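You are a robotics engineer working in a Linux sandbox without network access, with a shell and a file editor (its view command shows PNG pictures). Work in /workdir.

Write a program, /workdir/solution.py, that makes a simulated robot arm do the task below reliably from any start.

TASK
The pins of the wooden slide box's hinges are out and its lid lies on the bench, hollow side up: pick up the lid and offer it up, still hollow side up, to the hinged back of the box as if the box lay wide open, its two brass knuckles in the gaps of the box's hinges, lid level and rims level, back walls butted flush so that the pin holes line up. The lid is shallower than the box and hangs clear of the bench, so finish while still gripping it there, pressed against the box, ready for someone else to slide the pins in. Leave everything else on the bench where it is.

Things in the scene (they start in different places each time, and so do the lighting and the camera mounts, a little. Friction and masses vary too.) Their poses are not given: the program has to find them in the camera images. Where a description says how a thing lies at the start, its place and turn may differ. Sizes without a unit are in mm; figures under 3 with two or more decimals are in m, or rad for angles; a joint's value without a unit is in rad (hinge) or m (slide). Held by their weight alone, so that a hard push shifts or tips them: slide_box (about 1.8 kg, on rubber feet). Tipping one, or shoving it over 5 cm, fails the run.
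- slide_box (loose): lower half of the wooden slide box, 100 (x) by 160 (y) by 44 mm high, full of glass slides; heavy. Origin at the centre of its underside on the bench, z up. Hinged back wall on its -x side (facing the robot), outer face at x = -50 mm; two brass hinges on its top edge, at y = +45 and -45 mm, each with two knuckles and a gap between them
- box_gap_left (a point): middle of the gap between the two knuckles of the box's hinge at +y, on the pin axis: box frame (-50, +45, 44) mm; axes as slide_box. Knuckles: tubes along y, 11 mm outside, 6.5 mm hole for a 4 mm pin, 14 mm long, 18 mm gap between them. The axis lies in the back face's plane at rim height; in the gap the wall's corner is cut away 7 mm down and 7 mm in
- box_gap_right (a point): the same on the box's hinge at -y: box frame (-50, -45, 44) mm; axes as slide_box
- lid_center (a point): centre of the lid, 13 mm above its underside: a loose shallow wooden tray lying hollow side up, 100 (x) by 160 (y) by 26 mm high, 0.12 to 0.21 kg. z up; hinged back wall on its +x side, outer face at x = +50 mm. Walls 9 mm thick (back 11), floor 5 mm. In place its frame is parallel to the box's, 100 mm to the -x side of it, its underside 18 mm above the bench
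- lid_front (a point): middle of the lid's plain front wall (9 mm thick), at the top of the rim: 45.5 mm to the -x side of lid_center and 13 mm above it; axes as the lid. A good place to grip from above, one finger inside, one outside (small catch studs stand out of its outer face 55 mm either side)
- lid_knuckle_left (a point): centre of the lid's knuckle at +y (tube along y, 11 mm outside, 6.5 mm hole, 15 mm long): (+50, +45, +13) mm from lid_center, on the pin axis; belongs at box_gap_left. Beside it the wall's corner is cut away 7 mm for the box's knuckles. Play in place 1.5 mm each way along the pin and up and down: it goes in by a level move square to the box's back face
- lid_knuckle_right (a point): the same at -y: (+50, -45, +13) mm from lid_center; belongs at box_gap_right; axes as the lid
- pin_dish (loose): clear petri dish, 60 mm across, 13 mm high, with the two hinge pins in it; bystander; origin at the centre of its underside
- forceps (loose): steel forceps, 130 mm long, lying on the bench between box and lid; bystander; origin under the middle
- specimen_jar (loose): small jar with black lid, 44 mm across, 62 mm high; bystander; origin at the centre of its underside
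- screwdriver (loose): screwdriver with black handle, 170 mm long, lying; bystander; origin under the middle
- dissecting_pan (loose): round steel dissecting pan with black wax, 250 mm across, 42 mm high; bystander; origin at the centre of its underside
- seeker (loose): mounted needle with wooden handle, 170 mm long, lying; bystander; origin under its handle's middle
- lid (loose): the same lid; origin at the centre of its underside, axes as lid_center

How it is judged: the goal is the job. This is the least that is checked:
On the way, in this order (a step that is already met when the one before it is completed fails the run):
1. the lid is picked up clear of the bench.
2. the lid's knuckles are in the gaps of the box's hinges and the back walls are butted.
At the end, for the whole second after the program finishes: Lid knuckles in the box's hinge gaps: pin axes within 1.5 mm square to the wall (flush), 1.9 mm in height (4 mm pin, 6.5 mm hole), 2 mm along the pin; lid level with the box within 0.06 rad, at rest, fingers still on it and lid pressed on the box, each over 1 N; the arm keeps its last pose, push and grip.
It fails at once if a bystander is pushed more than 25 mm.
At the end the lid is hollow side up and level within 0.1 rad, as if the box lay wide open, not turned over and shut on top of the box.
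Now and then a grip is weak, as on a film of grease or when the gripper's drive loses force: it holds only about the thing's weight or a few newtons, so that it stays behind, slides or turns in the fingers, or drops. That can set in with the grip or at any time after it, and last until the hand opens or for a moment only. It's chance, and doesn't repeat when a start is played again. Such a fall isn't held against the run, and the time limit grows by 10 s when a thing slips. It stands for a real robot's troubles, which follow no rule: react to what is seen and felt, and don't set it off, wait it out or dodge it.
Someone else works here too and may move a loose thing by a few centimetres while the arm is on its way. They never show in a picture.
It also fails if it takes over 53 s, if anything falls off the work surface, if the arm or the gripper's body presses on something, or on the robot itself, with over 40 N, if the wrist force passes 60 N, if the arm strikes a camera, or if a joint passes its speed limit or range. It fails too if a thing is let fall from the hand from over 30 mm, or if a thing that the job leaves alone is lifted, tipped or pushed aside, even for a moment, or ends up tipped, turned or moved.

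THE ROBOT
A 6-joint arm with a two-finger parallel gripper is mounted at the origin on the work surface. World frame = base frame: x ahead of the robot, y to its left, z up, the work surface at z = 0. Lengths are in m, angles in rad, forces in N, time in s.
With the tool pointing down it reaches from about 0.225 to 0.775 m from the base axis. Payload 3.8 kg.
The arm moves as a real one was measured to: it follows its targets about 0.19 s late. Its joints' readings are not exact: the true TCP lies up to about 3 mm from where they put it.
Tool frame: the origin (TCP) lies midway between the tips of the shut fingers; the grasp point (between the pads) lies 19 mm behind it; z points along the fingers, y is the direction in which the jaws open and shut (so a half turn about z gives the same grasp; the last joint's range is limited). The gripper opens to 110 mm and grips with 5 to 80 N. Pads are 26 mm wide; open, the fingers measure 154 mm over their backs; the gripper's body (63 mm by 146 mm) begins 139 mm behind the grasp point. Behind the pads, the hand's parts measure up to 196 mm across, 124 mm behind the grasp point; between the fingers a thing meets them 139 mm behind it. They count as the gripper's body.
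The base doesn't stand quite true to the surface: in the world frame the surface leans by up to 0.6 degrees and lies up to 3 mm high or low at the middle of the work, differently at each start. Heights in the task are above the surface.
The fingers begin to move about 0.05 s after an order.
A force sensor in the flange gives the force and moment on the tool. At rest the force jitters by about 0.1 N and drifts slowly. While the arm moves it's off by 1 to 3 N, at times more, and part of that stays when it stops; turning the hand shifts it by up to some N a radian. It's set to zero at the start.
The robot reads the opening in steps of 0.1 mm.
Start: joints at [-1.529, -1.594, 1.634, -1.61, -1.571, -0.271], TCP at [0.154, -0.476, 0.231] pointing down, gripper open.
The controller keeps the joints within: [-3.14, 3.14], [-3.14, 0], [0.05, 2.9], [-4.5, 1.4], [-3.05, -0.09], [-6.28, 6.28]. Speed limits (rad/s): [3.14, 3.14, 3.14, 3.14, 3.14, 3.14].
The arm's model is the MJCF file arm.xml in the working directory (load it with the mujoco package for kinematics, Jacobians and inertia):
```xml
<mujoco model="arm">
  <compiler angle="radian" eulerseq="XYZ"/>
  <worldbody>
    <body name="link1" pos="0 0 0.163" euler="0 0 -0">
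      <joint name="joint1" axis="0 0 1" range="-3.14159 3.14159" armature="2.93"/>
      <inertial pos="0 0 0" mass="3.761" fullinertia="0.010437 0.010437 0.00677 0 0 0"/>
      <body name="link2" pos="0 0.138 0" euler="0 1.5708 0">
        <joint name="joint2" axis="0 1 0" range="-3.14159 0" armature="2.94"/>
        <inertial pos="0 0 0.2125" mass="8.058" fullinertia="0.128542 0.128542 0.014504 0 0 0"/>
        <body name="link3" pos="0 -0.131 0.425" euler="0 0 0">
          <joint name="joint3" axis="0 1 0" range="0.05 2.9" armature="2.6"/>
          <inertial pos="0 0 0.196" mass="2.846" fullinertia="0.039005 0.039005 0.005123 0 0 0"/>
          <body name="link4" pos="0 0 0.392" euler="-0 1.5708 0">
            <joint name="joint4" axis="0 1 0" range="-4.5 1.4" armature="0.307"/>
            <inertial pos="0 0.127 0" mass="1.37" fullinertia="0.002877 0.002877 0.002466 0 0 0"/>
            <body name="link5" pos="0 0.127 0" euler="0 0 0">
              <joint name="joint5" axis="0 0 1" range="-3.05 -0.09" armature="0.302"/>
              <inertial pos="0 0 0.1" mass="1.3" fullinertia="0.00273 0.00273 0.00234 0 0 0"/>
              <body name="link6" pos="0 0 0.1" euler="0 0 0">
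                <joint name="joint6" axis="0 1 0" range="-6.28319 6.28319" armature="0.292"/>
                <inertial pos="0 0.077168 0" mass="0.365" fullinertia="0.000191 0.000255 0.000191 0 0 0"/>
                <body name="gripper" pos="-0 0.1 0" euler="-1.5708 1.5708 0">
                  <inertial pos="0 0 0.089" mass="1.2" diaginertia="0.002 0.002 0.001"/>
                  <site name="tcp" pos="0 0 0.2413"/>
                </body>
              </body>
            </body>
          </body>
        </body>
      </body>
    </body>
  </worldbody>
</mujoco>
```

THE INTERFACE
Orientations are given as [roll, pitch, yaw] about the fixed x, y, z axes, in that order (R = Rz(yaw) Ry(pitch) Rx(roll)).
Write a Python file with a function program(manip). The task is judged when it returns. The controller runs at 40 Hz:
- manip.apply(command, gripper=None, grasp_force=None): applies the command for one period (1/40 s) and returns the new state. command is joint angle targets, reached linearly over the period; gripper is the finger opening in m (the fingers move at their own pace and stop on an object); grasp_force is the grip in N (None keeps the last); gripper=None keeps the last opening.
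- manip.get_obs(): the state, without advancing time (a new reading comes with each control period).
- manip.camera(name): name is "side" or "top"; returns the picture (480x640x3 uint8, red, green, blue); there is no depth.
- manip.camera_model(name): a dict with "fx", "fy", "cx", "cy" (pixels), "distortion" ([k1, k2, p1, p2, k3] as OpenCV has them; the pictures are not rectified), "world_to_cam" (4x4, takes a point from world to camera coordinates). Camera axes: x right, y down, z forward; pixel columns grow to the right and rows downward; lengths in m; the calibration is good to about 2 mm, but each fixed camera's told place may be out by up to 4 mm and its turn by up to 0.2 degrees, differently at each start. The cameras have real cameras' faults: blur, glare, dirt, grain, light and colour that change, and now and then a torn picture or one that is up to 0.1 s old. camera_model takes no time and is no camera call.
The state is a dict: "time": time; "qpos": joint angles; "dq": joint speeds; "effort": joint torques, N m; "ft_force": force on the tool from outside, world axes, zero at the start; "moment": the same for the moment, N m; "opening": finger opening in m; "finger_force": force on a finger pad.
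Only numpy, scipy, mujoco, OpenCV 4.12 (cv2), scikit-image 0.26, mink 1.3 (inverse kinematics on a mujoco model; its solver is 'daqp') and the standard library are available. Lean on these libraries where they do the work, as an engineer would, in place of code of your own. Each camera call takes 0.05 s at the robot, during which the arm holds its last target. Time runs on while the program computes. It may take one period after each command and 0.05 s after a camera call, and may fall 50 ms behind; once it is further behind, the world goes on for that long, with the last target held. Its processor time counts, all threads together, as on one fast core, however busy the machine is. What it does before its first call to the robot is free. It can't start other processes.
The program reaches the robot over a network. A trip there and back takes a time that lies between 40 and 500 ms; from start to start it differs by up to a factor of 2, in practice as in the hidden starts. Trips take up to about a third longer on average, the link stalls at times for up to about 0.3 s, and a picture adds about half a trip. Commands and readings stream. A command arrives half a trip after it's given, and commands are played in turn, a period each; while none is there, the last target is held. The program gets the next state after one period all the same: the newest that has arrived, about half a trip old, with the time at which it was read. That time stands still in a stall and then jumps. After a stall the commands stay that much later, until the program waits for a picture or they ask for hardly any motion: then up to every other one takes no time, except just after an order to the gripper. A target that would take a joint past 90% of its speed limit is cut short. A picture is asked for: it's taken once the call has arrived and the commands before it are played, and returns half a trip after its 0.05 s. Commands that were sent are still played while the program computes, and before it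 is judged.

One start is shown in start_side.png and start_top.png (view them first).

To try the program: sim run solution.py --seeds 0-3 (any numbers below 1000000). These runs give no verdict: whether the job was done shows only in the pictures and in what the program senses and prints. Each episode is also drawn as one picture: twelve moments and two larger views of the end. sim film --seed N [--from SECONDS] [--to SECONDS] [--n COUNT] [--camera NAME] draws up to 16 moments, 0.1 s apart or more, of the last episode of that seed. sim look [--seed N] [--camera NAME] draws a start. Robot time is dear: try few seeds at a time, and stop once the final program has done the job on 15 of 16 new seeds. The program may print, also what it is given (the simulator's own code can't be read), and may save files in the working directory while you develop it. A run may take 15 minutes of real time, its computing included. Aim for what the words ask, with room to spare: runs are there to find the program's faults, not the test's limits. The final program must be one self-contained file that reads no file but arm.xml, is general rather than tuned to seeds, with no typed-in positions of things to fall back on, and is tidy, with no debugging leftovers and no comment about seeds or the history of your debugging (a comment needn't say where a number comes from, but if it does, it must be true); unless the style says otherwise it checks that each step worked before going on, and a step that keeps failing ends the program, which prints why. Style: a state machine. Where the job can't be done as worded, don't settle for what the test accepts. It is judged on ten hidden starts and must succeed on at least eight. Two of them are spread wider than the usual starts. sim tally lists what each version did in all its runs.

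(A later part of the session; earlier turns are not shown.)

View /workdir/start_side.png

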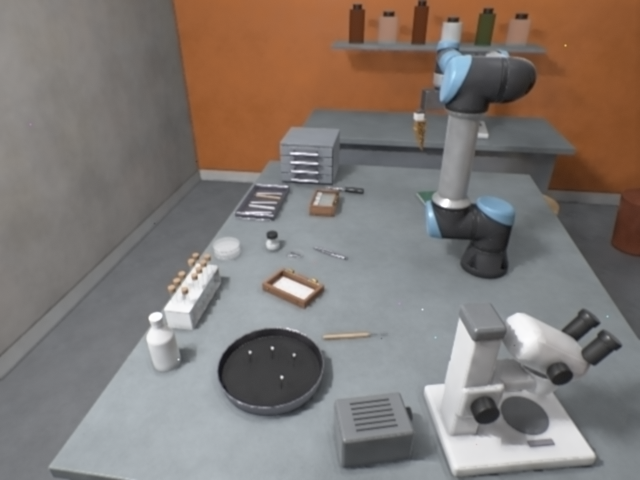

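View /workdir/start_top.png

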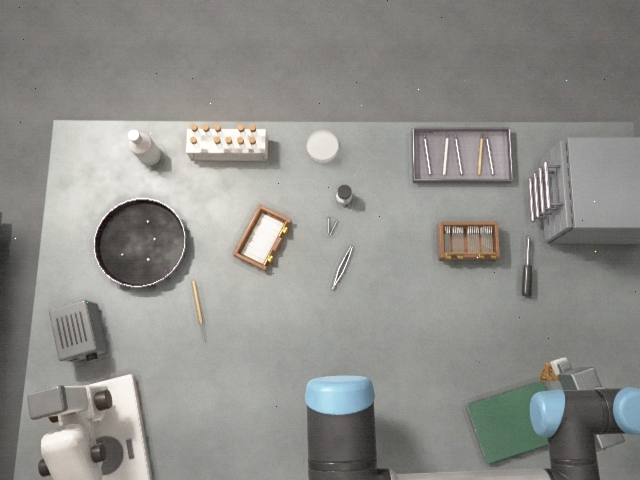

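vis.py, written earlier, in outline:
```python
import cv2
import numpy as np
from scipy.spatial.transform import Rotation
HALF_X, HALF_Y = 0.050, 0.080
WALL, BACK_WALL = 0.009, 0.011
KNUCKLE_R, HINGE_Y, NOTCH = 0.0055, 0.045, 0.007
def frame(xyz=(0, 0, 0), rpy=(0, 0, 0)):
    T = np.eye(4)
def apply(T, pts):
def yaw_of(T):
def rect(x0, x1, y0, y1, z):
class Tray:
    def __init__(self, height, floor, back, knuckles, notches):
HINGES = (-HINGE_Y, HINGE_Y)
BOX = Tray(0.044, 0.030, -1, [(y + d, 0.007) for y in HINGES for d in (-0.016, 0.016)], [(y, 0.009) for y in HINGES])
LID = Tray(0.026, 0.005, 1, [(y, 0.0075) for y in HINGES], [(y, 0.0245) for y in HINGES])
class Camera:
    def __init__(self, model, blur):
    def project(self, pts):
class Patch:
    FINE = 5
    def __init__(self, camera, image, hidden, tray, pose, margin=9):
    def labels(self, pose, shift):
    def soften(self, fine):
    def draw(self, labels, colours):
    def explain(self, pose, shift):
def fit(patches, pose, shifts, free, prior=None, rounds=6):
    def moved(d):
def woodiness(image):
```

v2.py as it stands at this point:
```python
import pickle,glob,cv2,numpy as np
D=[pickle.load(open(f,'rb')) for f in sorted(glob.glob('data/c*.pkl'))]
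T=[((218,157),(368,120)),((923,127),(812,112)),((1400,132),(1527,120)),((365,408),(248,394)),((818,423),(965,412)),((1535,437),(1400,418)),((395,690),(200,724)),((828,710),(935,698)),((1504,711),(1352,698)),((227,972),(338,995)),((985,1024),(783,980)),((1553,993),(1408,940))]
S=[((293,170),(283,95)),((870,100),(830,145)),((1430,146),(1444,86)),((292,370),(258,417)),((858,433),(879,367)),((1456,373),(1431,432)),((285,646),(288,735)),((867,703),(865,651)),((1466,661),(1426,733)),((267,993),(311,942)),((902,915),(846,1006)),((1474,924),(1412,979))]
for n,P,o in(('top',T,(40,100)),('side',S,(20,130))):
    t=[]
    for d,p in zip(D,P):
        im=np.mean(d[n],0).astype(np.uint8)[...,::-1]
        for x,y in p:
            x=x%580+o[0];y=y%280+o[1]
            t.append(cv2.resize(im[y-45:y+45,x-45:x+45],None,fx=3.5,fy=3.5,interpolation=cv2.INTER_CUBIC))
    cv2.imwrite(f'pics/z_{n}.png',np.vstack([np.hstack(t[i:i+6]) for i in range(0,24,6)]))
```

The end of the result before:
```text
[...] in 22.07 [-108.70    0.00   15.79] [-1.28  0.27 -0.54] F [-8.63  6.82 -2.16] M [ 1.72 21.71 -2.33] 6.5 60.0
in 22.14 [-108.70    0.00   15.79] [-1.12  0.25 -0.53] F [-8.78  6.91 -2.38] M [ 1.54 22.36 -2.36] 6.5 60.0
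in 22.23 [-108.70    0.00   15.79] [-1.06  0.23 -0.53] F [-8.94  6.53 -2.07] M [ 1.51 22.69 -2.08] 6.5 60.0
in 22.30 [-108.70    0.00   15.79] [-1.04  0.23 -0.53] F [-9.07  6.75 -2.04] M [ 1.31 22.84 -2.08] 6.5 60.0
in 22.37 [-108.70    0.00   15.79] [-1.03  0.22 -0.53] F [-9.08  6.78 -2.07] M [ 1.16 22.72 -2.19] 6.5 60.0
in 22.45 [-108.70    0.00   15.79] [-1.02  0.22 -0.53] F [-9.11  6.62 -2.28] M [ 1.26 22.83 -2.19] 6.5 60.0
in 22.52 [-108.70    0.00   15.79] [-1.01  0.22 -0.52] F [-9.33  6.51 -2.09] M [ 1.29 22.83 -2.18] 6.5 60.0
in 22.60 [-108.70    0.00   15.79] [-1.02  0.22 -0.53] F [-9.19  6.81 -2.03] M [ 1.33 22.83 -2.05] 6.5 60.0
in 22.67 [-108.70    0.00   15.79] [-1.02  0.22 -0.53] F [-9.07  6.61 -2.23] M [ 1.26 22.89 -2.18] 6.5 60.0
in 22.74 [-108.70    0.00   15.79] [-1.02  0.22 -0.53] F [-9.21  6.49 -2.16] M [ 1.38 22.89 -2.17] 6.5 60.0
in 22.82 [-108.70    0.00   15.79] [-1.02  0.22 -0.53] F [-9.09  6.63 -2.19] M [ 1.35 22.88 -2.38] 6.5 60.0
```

```bash
cd /workdir; cat >> vis.py <<'E'


def block(T, x, y, z):
    return apply(T, [[a, b, c] for a in x for b in y for c in z])

def arm_solids(model, data, hand, opening):
    ring = np.array([[np.cos(a), np.sin(a)] for a in np.linspace(0, 2 * np.pi, 12, endpoint=False)])
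    solids = []
    for name, axis, lo, hi, radius in (
            ("link2", 2, -0.06, 0.485, 0.068), ("link3", 1, -0.07, 0.20, 0.068), ("link3", 2, 0, 0.392, 0.048),
            ("link4", 1, -0.06, 0.127, 0.047), ("link5", 2, -0.06, 0.10, 0.047), ("link6", 1, -0.06, 0.11, 0.047)):
        body = data.body(name)
        local = np.vstack([np.insert(ring * radius, axis, end, 1) for end in (lo, hi)])
        solids.append(local @ body.xmat.reshape(3, 3).T + body.xpos)
    solids.append(block(hand, (-0.075, 0.075), (-0.033, 0.033), (0.155, 0.24)))
    for side in (-1, 1):
        inner = side * opening / 2
        solids.append(np.vstack([block(hand, (inner, inner + side * 0.007), (-0.011, 0.011), (0,)),
                                 block(hand, (inner, inner + side * 0.030), (-0.015, 0.015), (0.06,)),
                                 block(hand, (inner, inner + side * 0.043), (-0.017, 0.017), (0.13, 0.16))]))
    return solids

def hide(camera, solids):
    mask = np.zeros((480, 640), np.uint8)
    for pts in solids:
        cv2.fillConvexPoly(mask, cv2.convexHull(np.round(camera.project(pts).clip(-2000,2000)).astype(np.int32)), 1)
    return cv2.dilate(mask, np.ones((5, 5), np.uint8)) > 0
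E
cat > t2.py <<'E'
import os; os.environ['OPENBLAS_NUM_THREADS']='1'
import pickle,glob,time,mujoco
from vis import *
np.set_printoptions(precision=1,suppress=True,linewidth=160,floatmode='fixed',sign=' ')
m=mujoco.MjModel.from_xml_path('arm.xml'); dd=mujoco.MjData(m)
def v6(T): return np.r_[T[:3,3],Rotation.from_matrix(T[:3,:3]).as_rotvec()]*1e3
rows=[]
for f in sorted(glob.glob('data/e*.pkl')):
    d=pickle.load(open(f,'rb')); print(f)
    cams=[Camera(d['cm']['top'],0.7),Camera(d['cm']['side'],1.0)]
    r=[[],[]]
    for tag,ims,obs,H in d['shots']:
        if tag not in('high','pre','pre2','in'): continue
        dd.qpos[:]=obs['qpos']; mujoco.mj_kinematics(m,dd)
        S=arm_solids(m,dd,H,obs['opening']); ims=[i.astype(np.float32) for i in ims]
        L=L0=H@np.linalg.inv(d['G']); B=d['box']; t=time.time()
        if 'e5490' in f: L=L@frame((0,0.0,0))
        if 'e5489' in f: L=L@frame((0,0.012,0))
        for it in range(2):
            pb=[Patch(c,i,hide(c,S+[apply(L,LID.outline)]),BOX,B) for c,i in zip(cams,ims)]
            B,_=fit(pb[:1],B,[[0,0]],[0,1,5]); _,s=fit(pb[1:],B,[[0,0]],[6,7]); sh=[[0,0],s[0]]
            pl=[Patch(c,i,hide(c,S+[apply(B,BOX.outline)]),LID,L) for c,i in zip(cams,ims)]
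            L4,_=fit(pl,L0@frame((np.linalg.inv(L0)@L)[:3,3]),sh,[0,1,2],rounds=10)
            L,_=fit(pl,L4,sh,[0,1,2,3,4,5])
        Gi=np.linalg.inv(L0)
        print(tag.ljust(5),'box',v6(np.linalg.inv(d['box'])@B)[[0,1,5]],s[0],'hand3',v6(Gi@L4)[:3],'hand6',v6(Gi@L),'rel hinge',(apply(np.linalg.inv(B)@L,[.05,0,.026])-[-.05,0,.044])*1e3,'%.2f'%(time.time()-t))
        if tag in('pre','in'):
          for k in range(2):
            p=pl[k]; e=p.explain(L,sh[k]); mod=p.draw(p.labels(L,sh[k]),e['colours'])
            for a in (p.data*(0.35+0.65*p.seen[...,None]),mod):
                r[k].append(cv2.resize(np.clip(a*[200,500,400]+[40,60,0],0,255).astype(np.uint8)[...,::-1],(230,200),interpolation=cv2.INTER_NEAREST))
    rows.append(np.hstack(r[0]+r[1]))
cv2.imwrite('pics/e.png',np.vstack(rows))
E
python t2.py
```

View /workdir/pics/e.png

```text
data/e5485.pkl
high  box [ 0.5  0.0 -4.5] [ 2.7 -0.9] hand3 [ 1.4  2.6 -4.9] hand6 [ -0.1   1.7  -2.5 -41.0 100.8 -15.8] rel hinge [-28.4   1.4  44.1] 0.89
pre   box [ 0.5 -0.1 -2.6] [ 2.2 -0.8] hand3 [ 1.8  0.7 -5.2] hand6 [  0.8   0.1  -4.1 -19.7  67.4   1.5] rel hinge [-28.3   0.4  -7.2] 0.69
pre2  box [ 0.5 -0.0 -2.3] [ 2.2 -0.8] hand3 [ 1.7  0.8 -5.2] hand6 [  0.8   0.3  -4.2 -19.6  67.5   1.1] rel hinge [-28.3   0.6  -7.3] 0.72
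in    box [ 1.3  0.6 -4.0] [ 2.8 -0.9] hand3 [ 1.1  3.9 -2.6] hand6 [ -1.1   3.1  -0.1 -39.4  76.9 -23.1] rel hinge [-5.2  2.1 -3.5] 0.83
data/e5488.pkl
high  box [-0.1  0.0 -0.6] [-0.2 -1.4] hand3 [ -2.6   4.0 -10.1] hand6 [ -2.4   4.8 -10.9  31.0   1.7   4.4] rel hinge [-32.3   4.3  40.8] 0.62
pre   box [ 0.0  0.0 -2.7] [-0.1 -1.4] hand3 [ -0.8   2.7 -11.3] hand6 [ -0.4   2.9 -12.0  28.2  -0.4  21.1] rel hinge [-30.6   3.1 -14.3] 0.50
pre2  box [ 0.0  0.0 -2.5] [-0.1 -1.4] hand3 [ -1.2   3.0 -10.8] hand6 [ -0.5   2.8 -12.0  27.3  -1.1  19.5] rel hinge [-30.6   2.9 -14.3] 0.60
in    box [ 0.3  0.1  3.0] [-0.3 -1.3] hand3 [-3.0  5.6 -9.4] hand6 [-3.1  6.5 -9.3 23.0 10.3 -2.8] rel hinge [-12.9   6.0 -12.8] 0.50
data/e5489.pkl
high  box [-0.2 -0.0 -2.8] [ 0.3 -0.4] hand3 [-0.9 23.2  0.1] hand6 [ -2.3  23.5   0.7  -1.7  69.9 -11.2] rel hinge [-30.6  22.9  48.9] 0.78
pre   box [-0.1  0.0 -3.7] [ 0.4 -0.4] hand3 [ 0.2 23.5 -0.5] hand6 [-1.1 23.7  0.2  4.7 78.3  2.7] rel hinge [-29.4  23.5  -7.4] 0.56
pre2  box [-0.0  0.0 -2.8] [ 0.4 -0.4] hand3 [ 0.2 23.4 -0.3] hand6 [-0.8 23.5 -0.0  6.0 70.2  3.6] rel hinge [-29.3  23.3  -7.2] 0.59
in    box [ 0.6  0.0 -3.7] [ 0.0 -0.4] hand3 [-1.4 22.6 -0.3] hand6 [ -2.8  22.9   0.4   1.4  74.1 -11.8] rel hinge [-13.4  22.1  -7.5] 0.67
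data/e5490.pkl
high  box [ 0.1  0.0  3.0] [-0.0 -0.1] hand3 [ 2.1 -5.3 -0.4] hand6 [  1.2  -7.9   2.2 -65.8  76.4 -15.5] rel hinge [-27.2  -7.0  50.0] 0.74
pre   box [-0.2 -0.2 -0.6] [-0.2 -0.0] hand3 [ 3.2 -7.7 -1.5] hand6 [  2.3  -9.1   0.7 -43.2  57.8  -6.4] rel hinge [-26.3  -8.3  -5.4] 0.66
pre2  box [-0.1  0.0  0.6] [-0.2 -0.1] hand3 [ 3.3 -7.8 -1.6] hand6 [  2.2  -9.3   1.3 -55.4  65.5 -11.1] rel hinge [-26.3  -8.6  -5.2] 0.68
in    box [ 0.2  0.1 -0.9] [-0.2 -0.1] hand3 [ 1.0 -6.0 -0.5] hand6 [  1.3  -7.7   0.1 -23.5  57.2 -21.9] rel hinge [-12.8  -8.4  -6.9] 0.63
```

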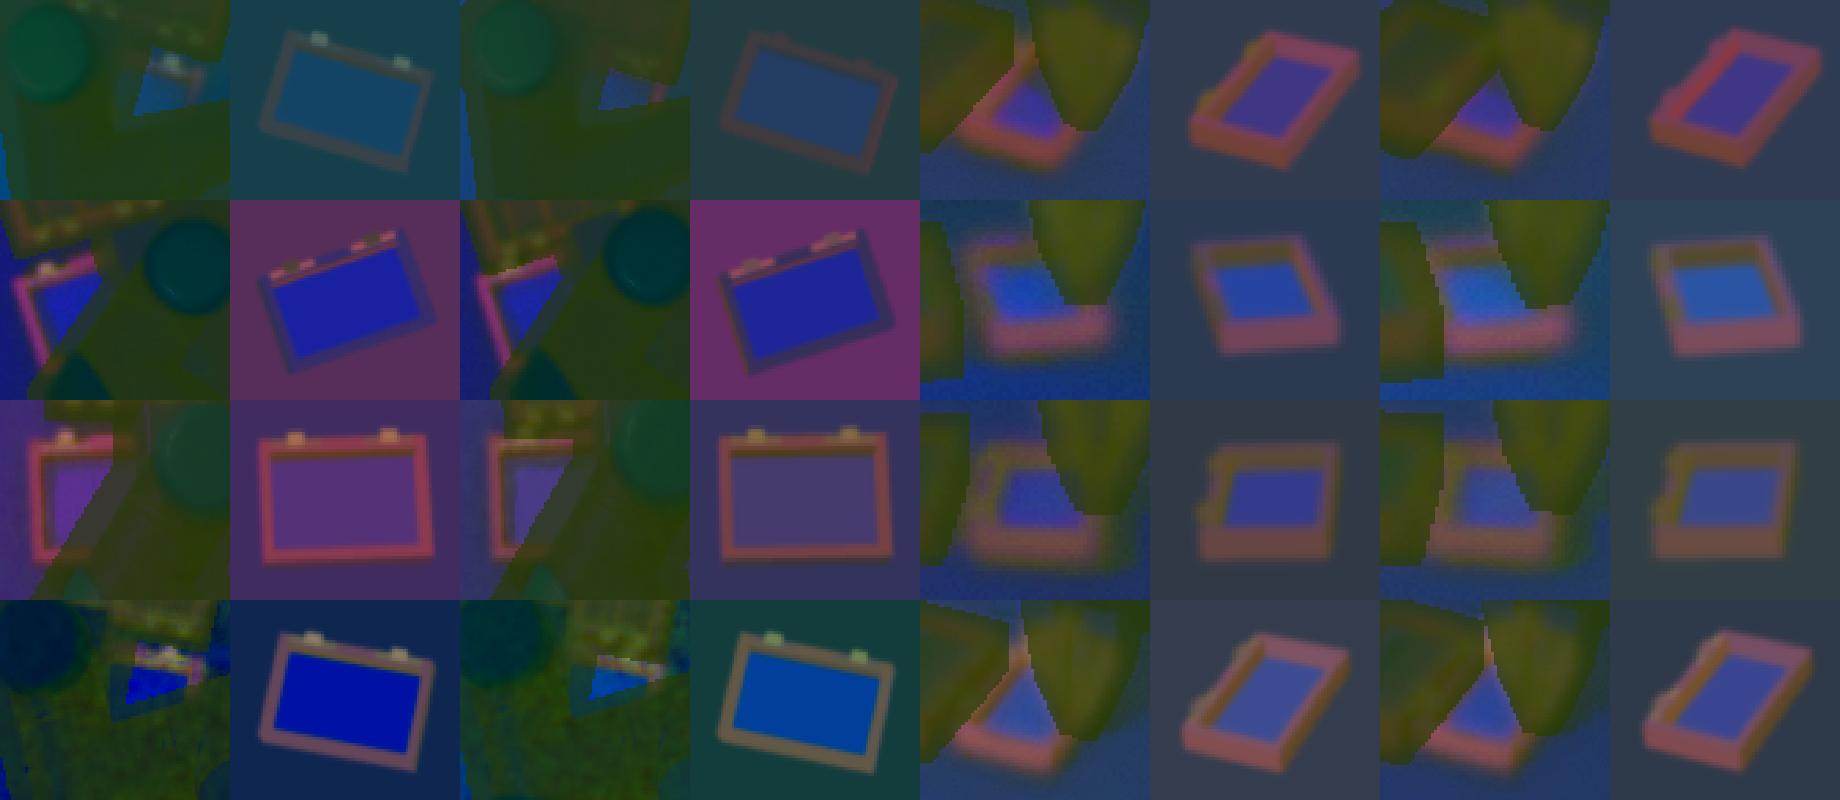

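```bash
cd /workdir; cat > t3.py <<'E'
import os; os.environ['OPENBLAS_NUM_THREADS']='1'
import pickle,glob,time
from vis import *
np.set_printoptions(precision=2,suppress=True,linewidth=200)
rows=[]; poses={}
for f in sorted(glob.glob('data/c*.pkl')):
    d=pickle.load(open(f,'rb'))
    cams=[Camera(d['cm']['top'],0.7),Camera(d['cm']['side'],1.0)]
    ims=[np.median(d[n],0).astype(np.float32) for n in('top','side')]; hid=np.zeros((480,640),bool)
    res=[]
    for P,_ in find_rims(cams[0],ims[0]):
        r=[]
        for tray,flip in((BOX,0),(LID,0),(LID,np.pi)):
            T=P@frame(rpy=(0,0,flip)); p=Patch(cams[0],ims[0],hid,tray,T); T,_=fit([p],T,[[0,0]],[0,1,5]); e=p.explain(T,0)
            r.append((e['colours'][-1,1]-e['colours'][tray.names.index('rim'),1],T))
        res.append(r)
    if res[0][0][0]<res[1][0][0]: res=res[::-1]
    box=res[0][0][1]; lid=max(res[1][1:],key=lambda r:r[0])[1]; poses[f]=(box,lid)
    row=[];out=[]
    for tray,T in((LID,lid),(BOX,box)):
      for k in range(2):
        p=Patch(cams[k],ims[k],hid,tray,T); s=[0,0]
        if k: s=fit([p],T,[[0,0]],[6,7])[1][0]
        b0=cams[k].blur; B=np.arange(0.3,2.8,0.15); E=[]
        for b in B:
            cams[k].blur=b; E.append(np.abs(p.explain(T,s)['res']).sum(0))
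        cams[k].blur=b0; out.append(B[np.argmin(E,0)])
        e=p.explain(T,s); mod=p.draw(p.labels(T,s),e['colours'])
        for a in (p.data,mod):
            row.append(cv2.resize(np.clip(a*[250,500,400]+[60,60,0],0,255).astype(np.uint8)[...,::-1],(230,200),interpolation=cv2.INTER_NEAREST))
    print(*out); rows.append(np.hstack(row))
cv2.imwrite('pics/e.png',np.vstack(rows[:6])); pickle.dump(poses,open('data/poses.pk','wb'))
E
python t3.py
```

View /workdir/pics/e.png

```text
[1.65 1.65 2.7 ] [2.55 2.7  1.95] [1.2  1.65 2.7 ] [2.7  2.55 1.65]
[1.5 1.5 2.7] [2.7  2.7  1.65] [1.2  1.8  1.05] [2.7  2.7  2.25]
[1.35 1.35 2.7 ] [2.7  2.7  1.95] [1.05 1.65 2.7 ] [2.7  2.55 1.5 ]
[1.35 1.35 2.7 ] [2.7 1.8 1.2] [1.2  1.65 2.7 ] [2.7  2.55 1.5 ]
[1.2 1.2 2.7] [2.55 2.7  1.05] [1.05 1.65 2.7 ] [2.7 2.7 0.9]
[1.35 2.25 2.7 ] [2.4  1.65 1.65] [1.05 1.65 2.7 ] [2.7  2.7  1.35]
[1.5  1.65 2.7 ] [2.55 1.8  1.65] [1.2  1.35 0.3 ] [2.7 2.7 1.8]
[1.65 1.95 2.7 ] [2.7  2.7  2.25] [1.2  1.65 2.7 ] [2.7 2.7 1.2]
[1.35 1.5  2.7 ] [2.7  2.1  2.25] [1.05 1.65 2.7 ] [2.7 2.7 0.9]
[1.8  1.65 1.35] [2.7 2.7 2.1] [1.5 1.2 0.6] [2.7  2.7  1.05]
[1.5  2.7  2.25] [2.4  1.35 1.65] [1.2  1.65 2.55] [2.7  2.7  2.25]
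[1.65 1.35 2.7 ] [2.7 2.7 1.8] [1.2 1.5 0.6] [2.7  2.7  1.05]
```

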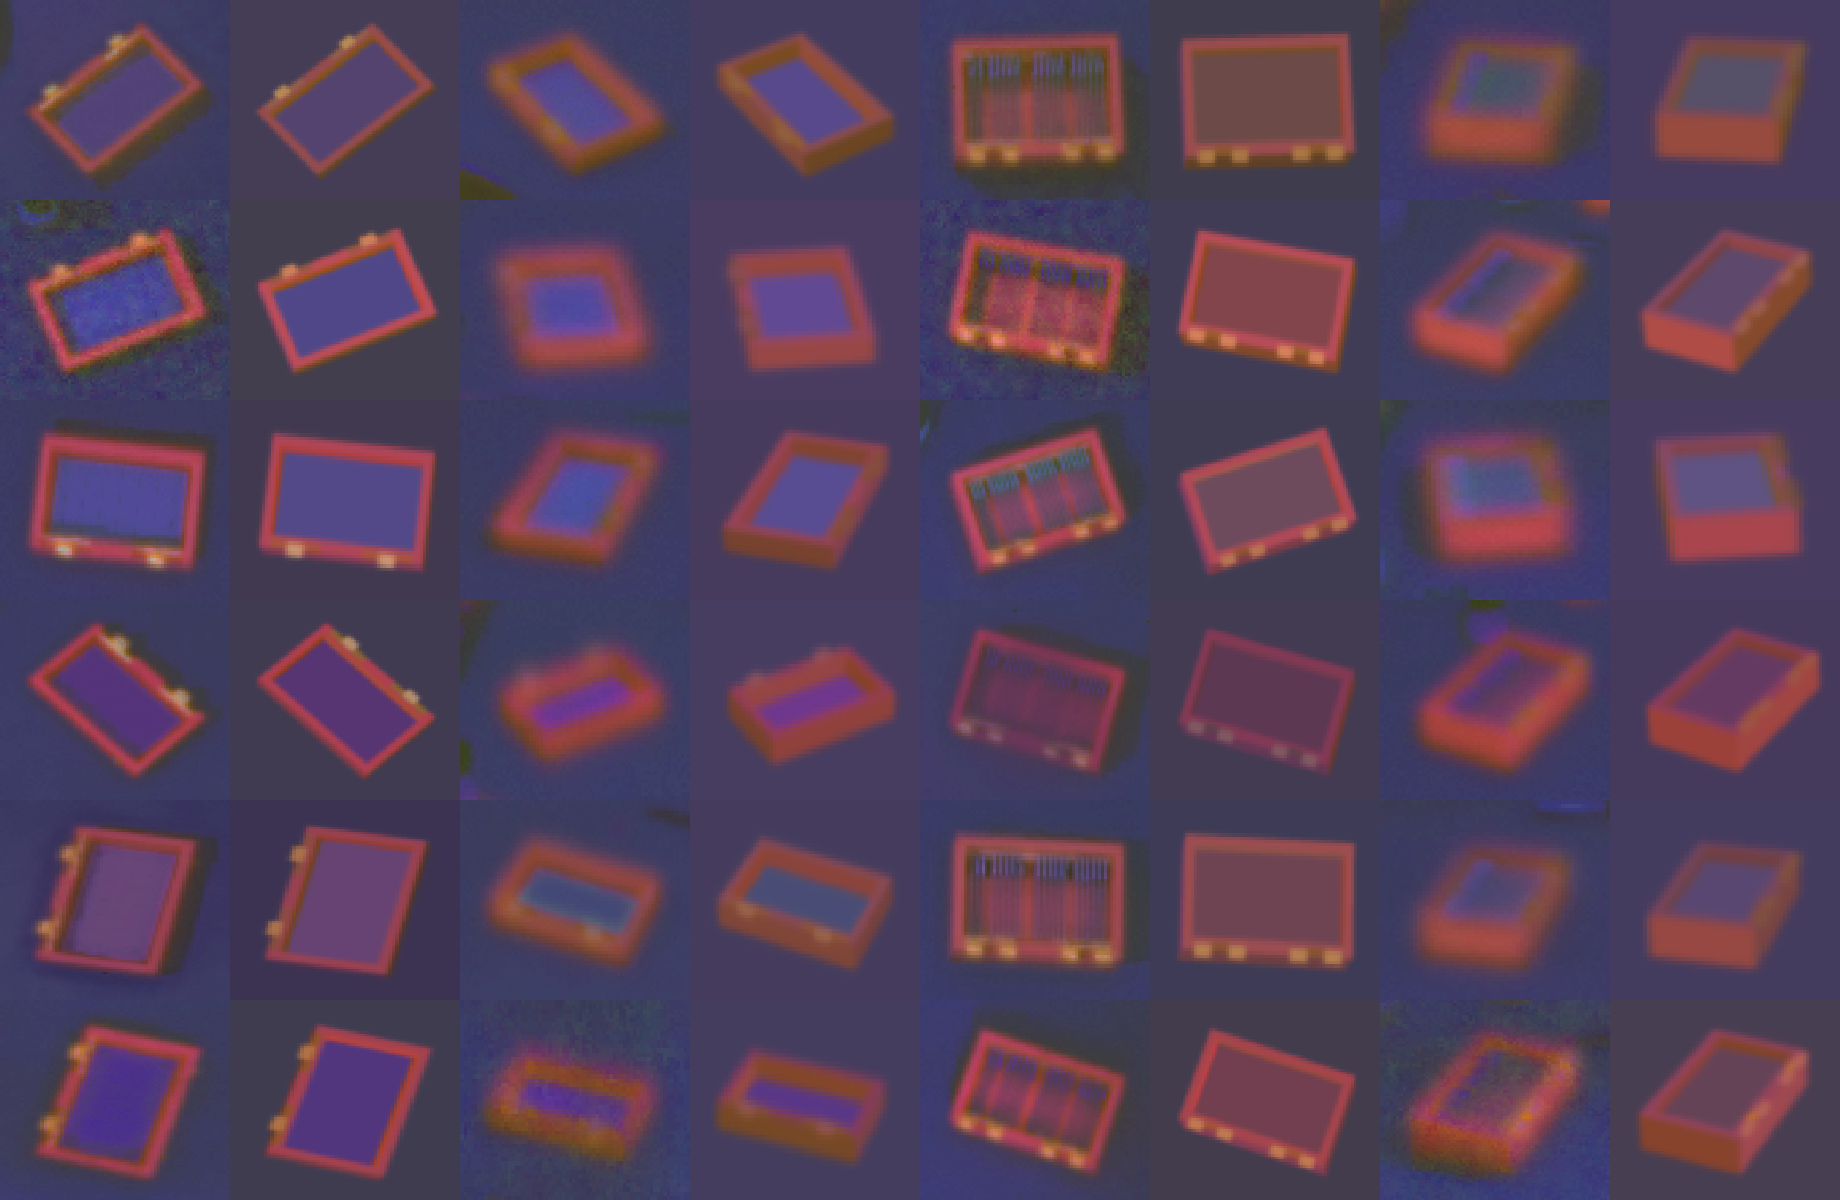

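```bash
cd /workdir; sed -i 's/INTER_CUBIC)/INTER_LINEAR)/' t4.py; python t4.py
```

```text
top [ 1.57  9.08  0.85 -0.19 -0.16] 0.8 [ 1.46  2.12  0.55 -0.12 -0.08] 1.0 [ 1.58  2.52 -0.71  1.89  1.84] 10.5
top [ 1.41  2.26  0.7  -0.26  0.18] 0.8 [ 1.25  1.25  0.76 -0.23  0.01] 0.8 [ 3.99  3.85 -2.83  3.41  0.77] 11.5
top [1.24 2.23 0.31 0.42 0.39] 0.7 [1.41 2.61 0.67 0.11 0.08] 0.7 [ 0.98  3.61 -0.3   1.2   0.33] 10.5
top [1.41 3.71 0.82 0.18 0.29] 0.8 [1.14 2.05 0.5  0.17 0.3 ] 0.6 [ 1.51  3.45 -0.38  0.95  1.05] 10.9
top [ 1.54  2.72  0.81 -0.1   0.16] 0.7 [1.49 1.49 0.63 0.04 0.22] 1.1 [ 1.22  2.52 -0.36  2.17 -0.7 ] 9.9
top [ 1.68  5.2   0.87 -0.45  0.42] 0.5 [ 1.42  1.98  0.66 -0.27  0.39] 0.6 [ 0.65  3.38 -0.26 -0.58  0.45] 9.1
top [ 1.45  1.54  0.56 -0.13  0.24] 0.9 [1.34 1.62 0.68 0.03 0.09] 0.9 [ 0.67  3.84 -0.12 -0.43  1.06] 7.6
top [ 1.05  3.02  0.54 -0.04  0.27] 0.5 [ 1.08  2.56  0.73  0.08 -0.25] 0.7 [1.59 4.26 0.35 0.31 1.79] 11.4
top [ 1.4   2.09  0.74 -0.27  0.25] 0.4 [ 1.41  1.41  0.73 -0.07  0.21] 0.4 [ 0.7   5.22  0.11 -0.68  0.75] 5.7
top [1.68 1.68 0.49 0.36 0.24] 0.8 [ 1.4   1.84  0.   -0.1   0.45] 0.8 [ 2.28  2.18 -2.1   4.24 -0.51] 6.1
top [ 1.55  1.55  0.65 -0.5   0.52] 0.8 [ 1.21  2.47  0.72 -0.06  0.3 ] 0.8 [ 2.51  2.52  0.38  0.01 -0.69] 8.2
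top [ 1.64  3.12  0.77 -0.67  0.11] 1.0 [ 1.54  2.2   0.65 -0.48  0.23] 1.0 [ 1.23  3.66 -0.23  1.51  0.89] 12.7
side [ 1.78  2.42 -0.1  -0.23  0.17] 0.3 [ 1.93  2.56 -0.2  -0.29  0.61] 0.3 [ 0.64  3.05  0.45 -0.26  0.34] 6.4
side [ 1.86  2.45 -0.21 -0.11  0.15] 0.3 [ 1.98  2.38 -0.35  0.09  0.08] 0.3 [1.16 2.67 0.64 0.34 0.61] 4.6
side [-1.01  2.91 -0.03  0.44  1.01] 0.3 [ 2.24  2.93 -0.1   0.7   1.52] 0.3 [ 0.99  2.74  0.34 -0.56  0.11] 5.7
side [ 2.12  2.52 -0.01 -0.17  0.14] 0.4 [ 1.66  2.3  -0.24 -0.11  0.23] 0.3 [ 0.82 10.66  1.44  0.2   0.42] 6.6
side [1.56 2.83 0.23 0.02 0.17] 0.5 [ 2.39  2.39  0.21 -0.01 -0.03] 0.4 [0.53 4.57 0.65 0.08 0.37] 6.8
side [ 2.17  2.5  -0.05  0.36 -0.24] 0.4 [ 1.65  2.66 -0.11  0.44  0.38] 0.4 [ 1.07  7.82  0.41 -0.26  0.14] 4.9
side [ 2.24  2.66  0.   -0.17  0.16] 0.4 [1.93 3.09 0.32 0.08 0.08] 0.3 [ 0.99  8.03  0.66 -0.18  0.3 ] 6.2
side [ 2.44  2.65 -0.05 -0.64  0.08] 0.5 [ 2.69  2.76  0.04 -0.38  0.41] 0.4 [1.38 1.8  0.56 0.4  1.08] 8.7
side [ 2.23  2.76 -0.05  0.45  0.07] 0.7 [ 2.03  2.76  0.    0.42 -0.01] 0.4 [ 2.04 17.22  0.11 -0.36 -0.11] 7.9
side [ 2.    2.45 -0.16 -0.05  0.33] 0.3 [2.4  2.52 0.24 0.02 0.2 ] 0.3 [ 0.75  3.91  0.62 -0.23  0.81] 3.9
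side [ 2.12  2.55  0.13 -0.14 -0.39] 0.3 [ 2.44  2.44  0.09  0.22 -0.21] 0.3 [ 0.99 21.82  0.03 -0.27  0.3 ] 13.0
side [ 1.87  2.75  0.02 -0.12 -0.36] 0.3 [ 2.25  2.46  0.01  0.2  -0.39] 0.2 [ 0.52  2.01  0.41 -0.27  0.57] 8.1
```

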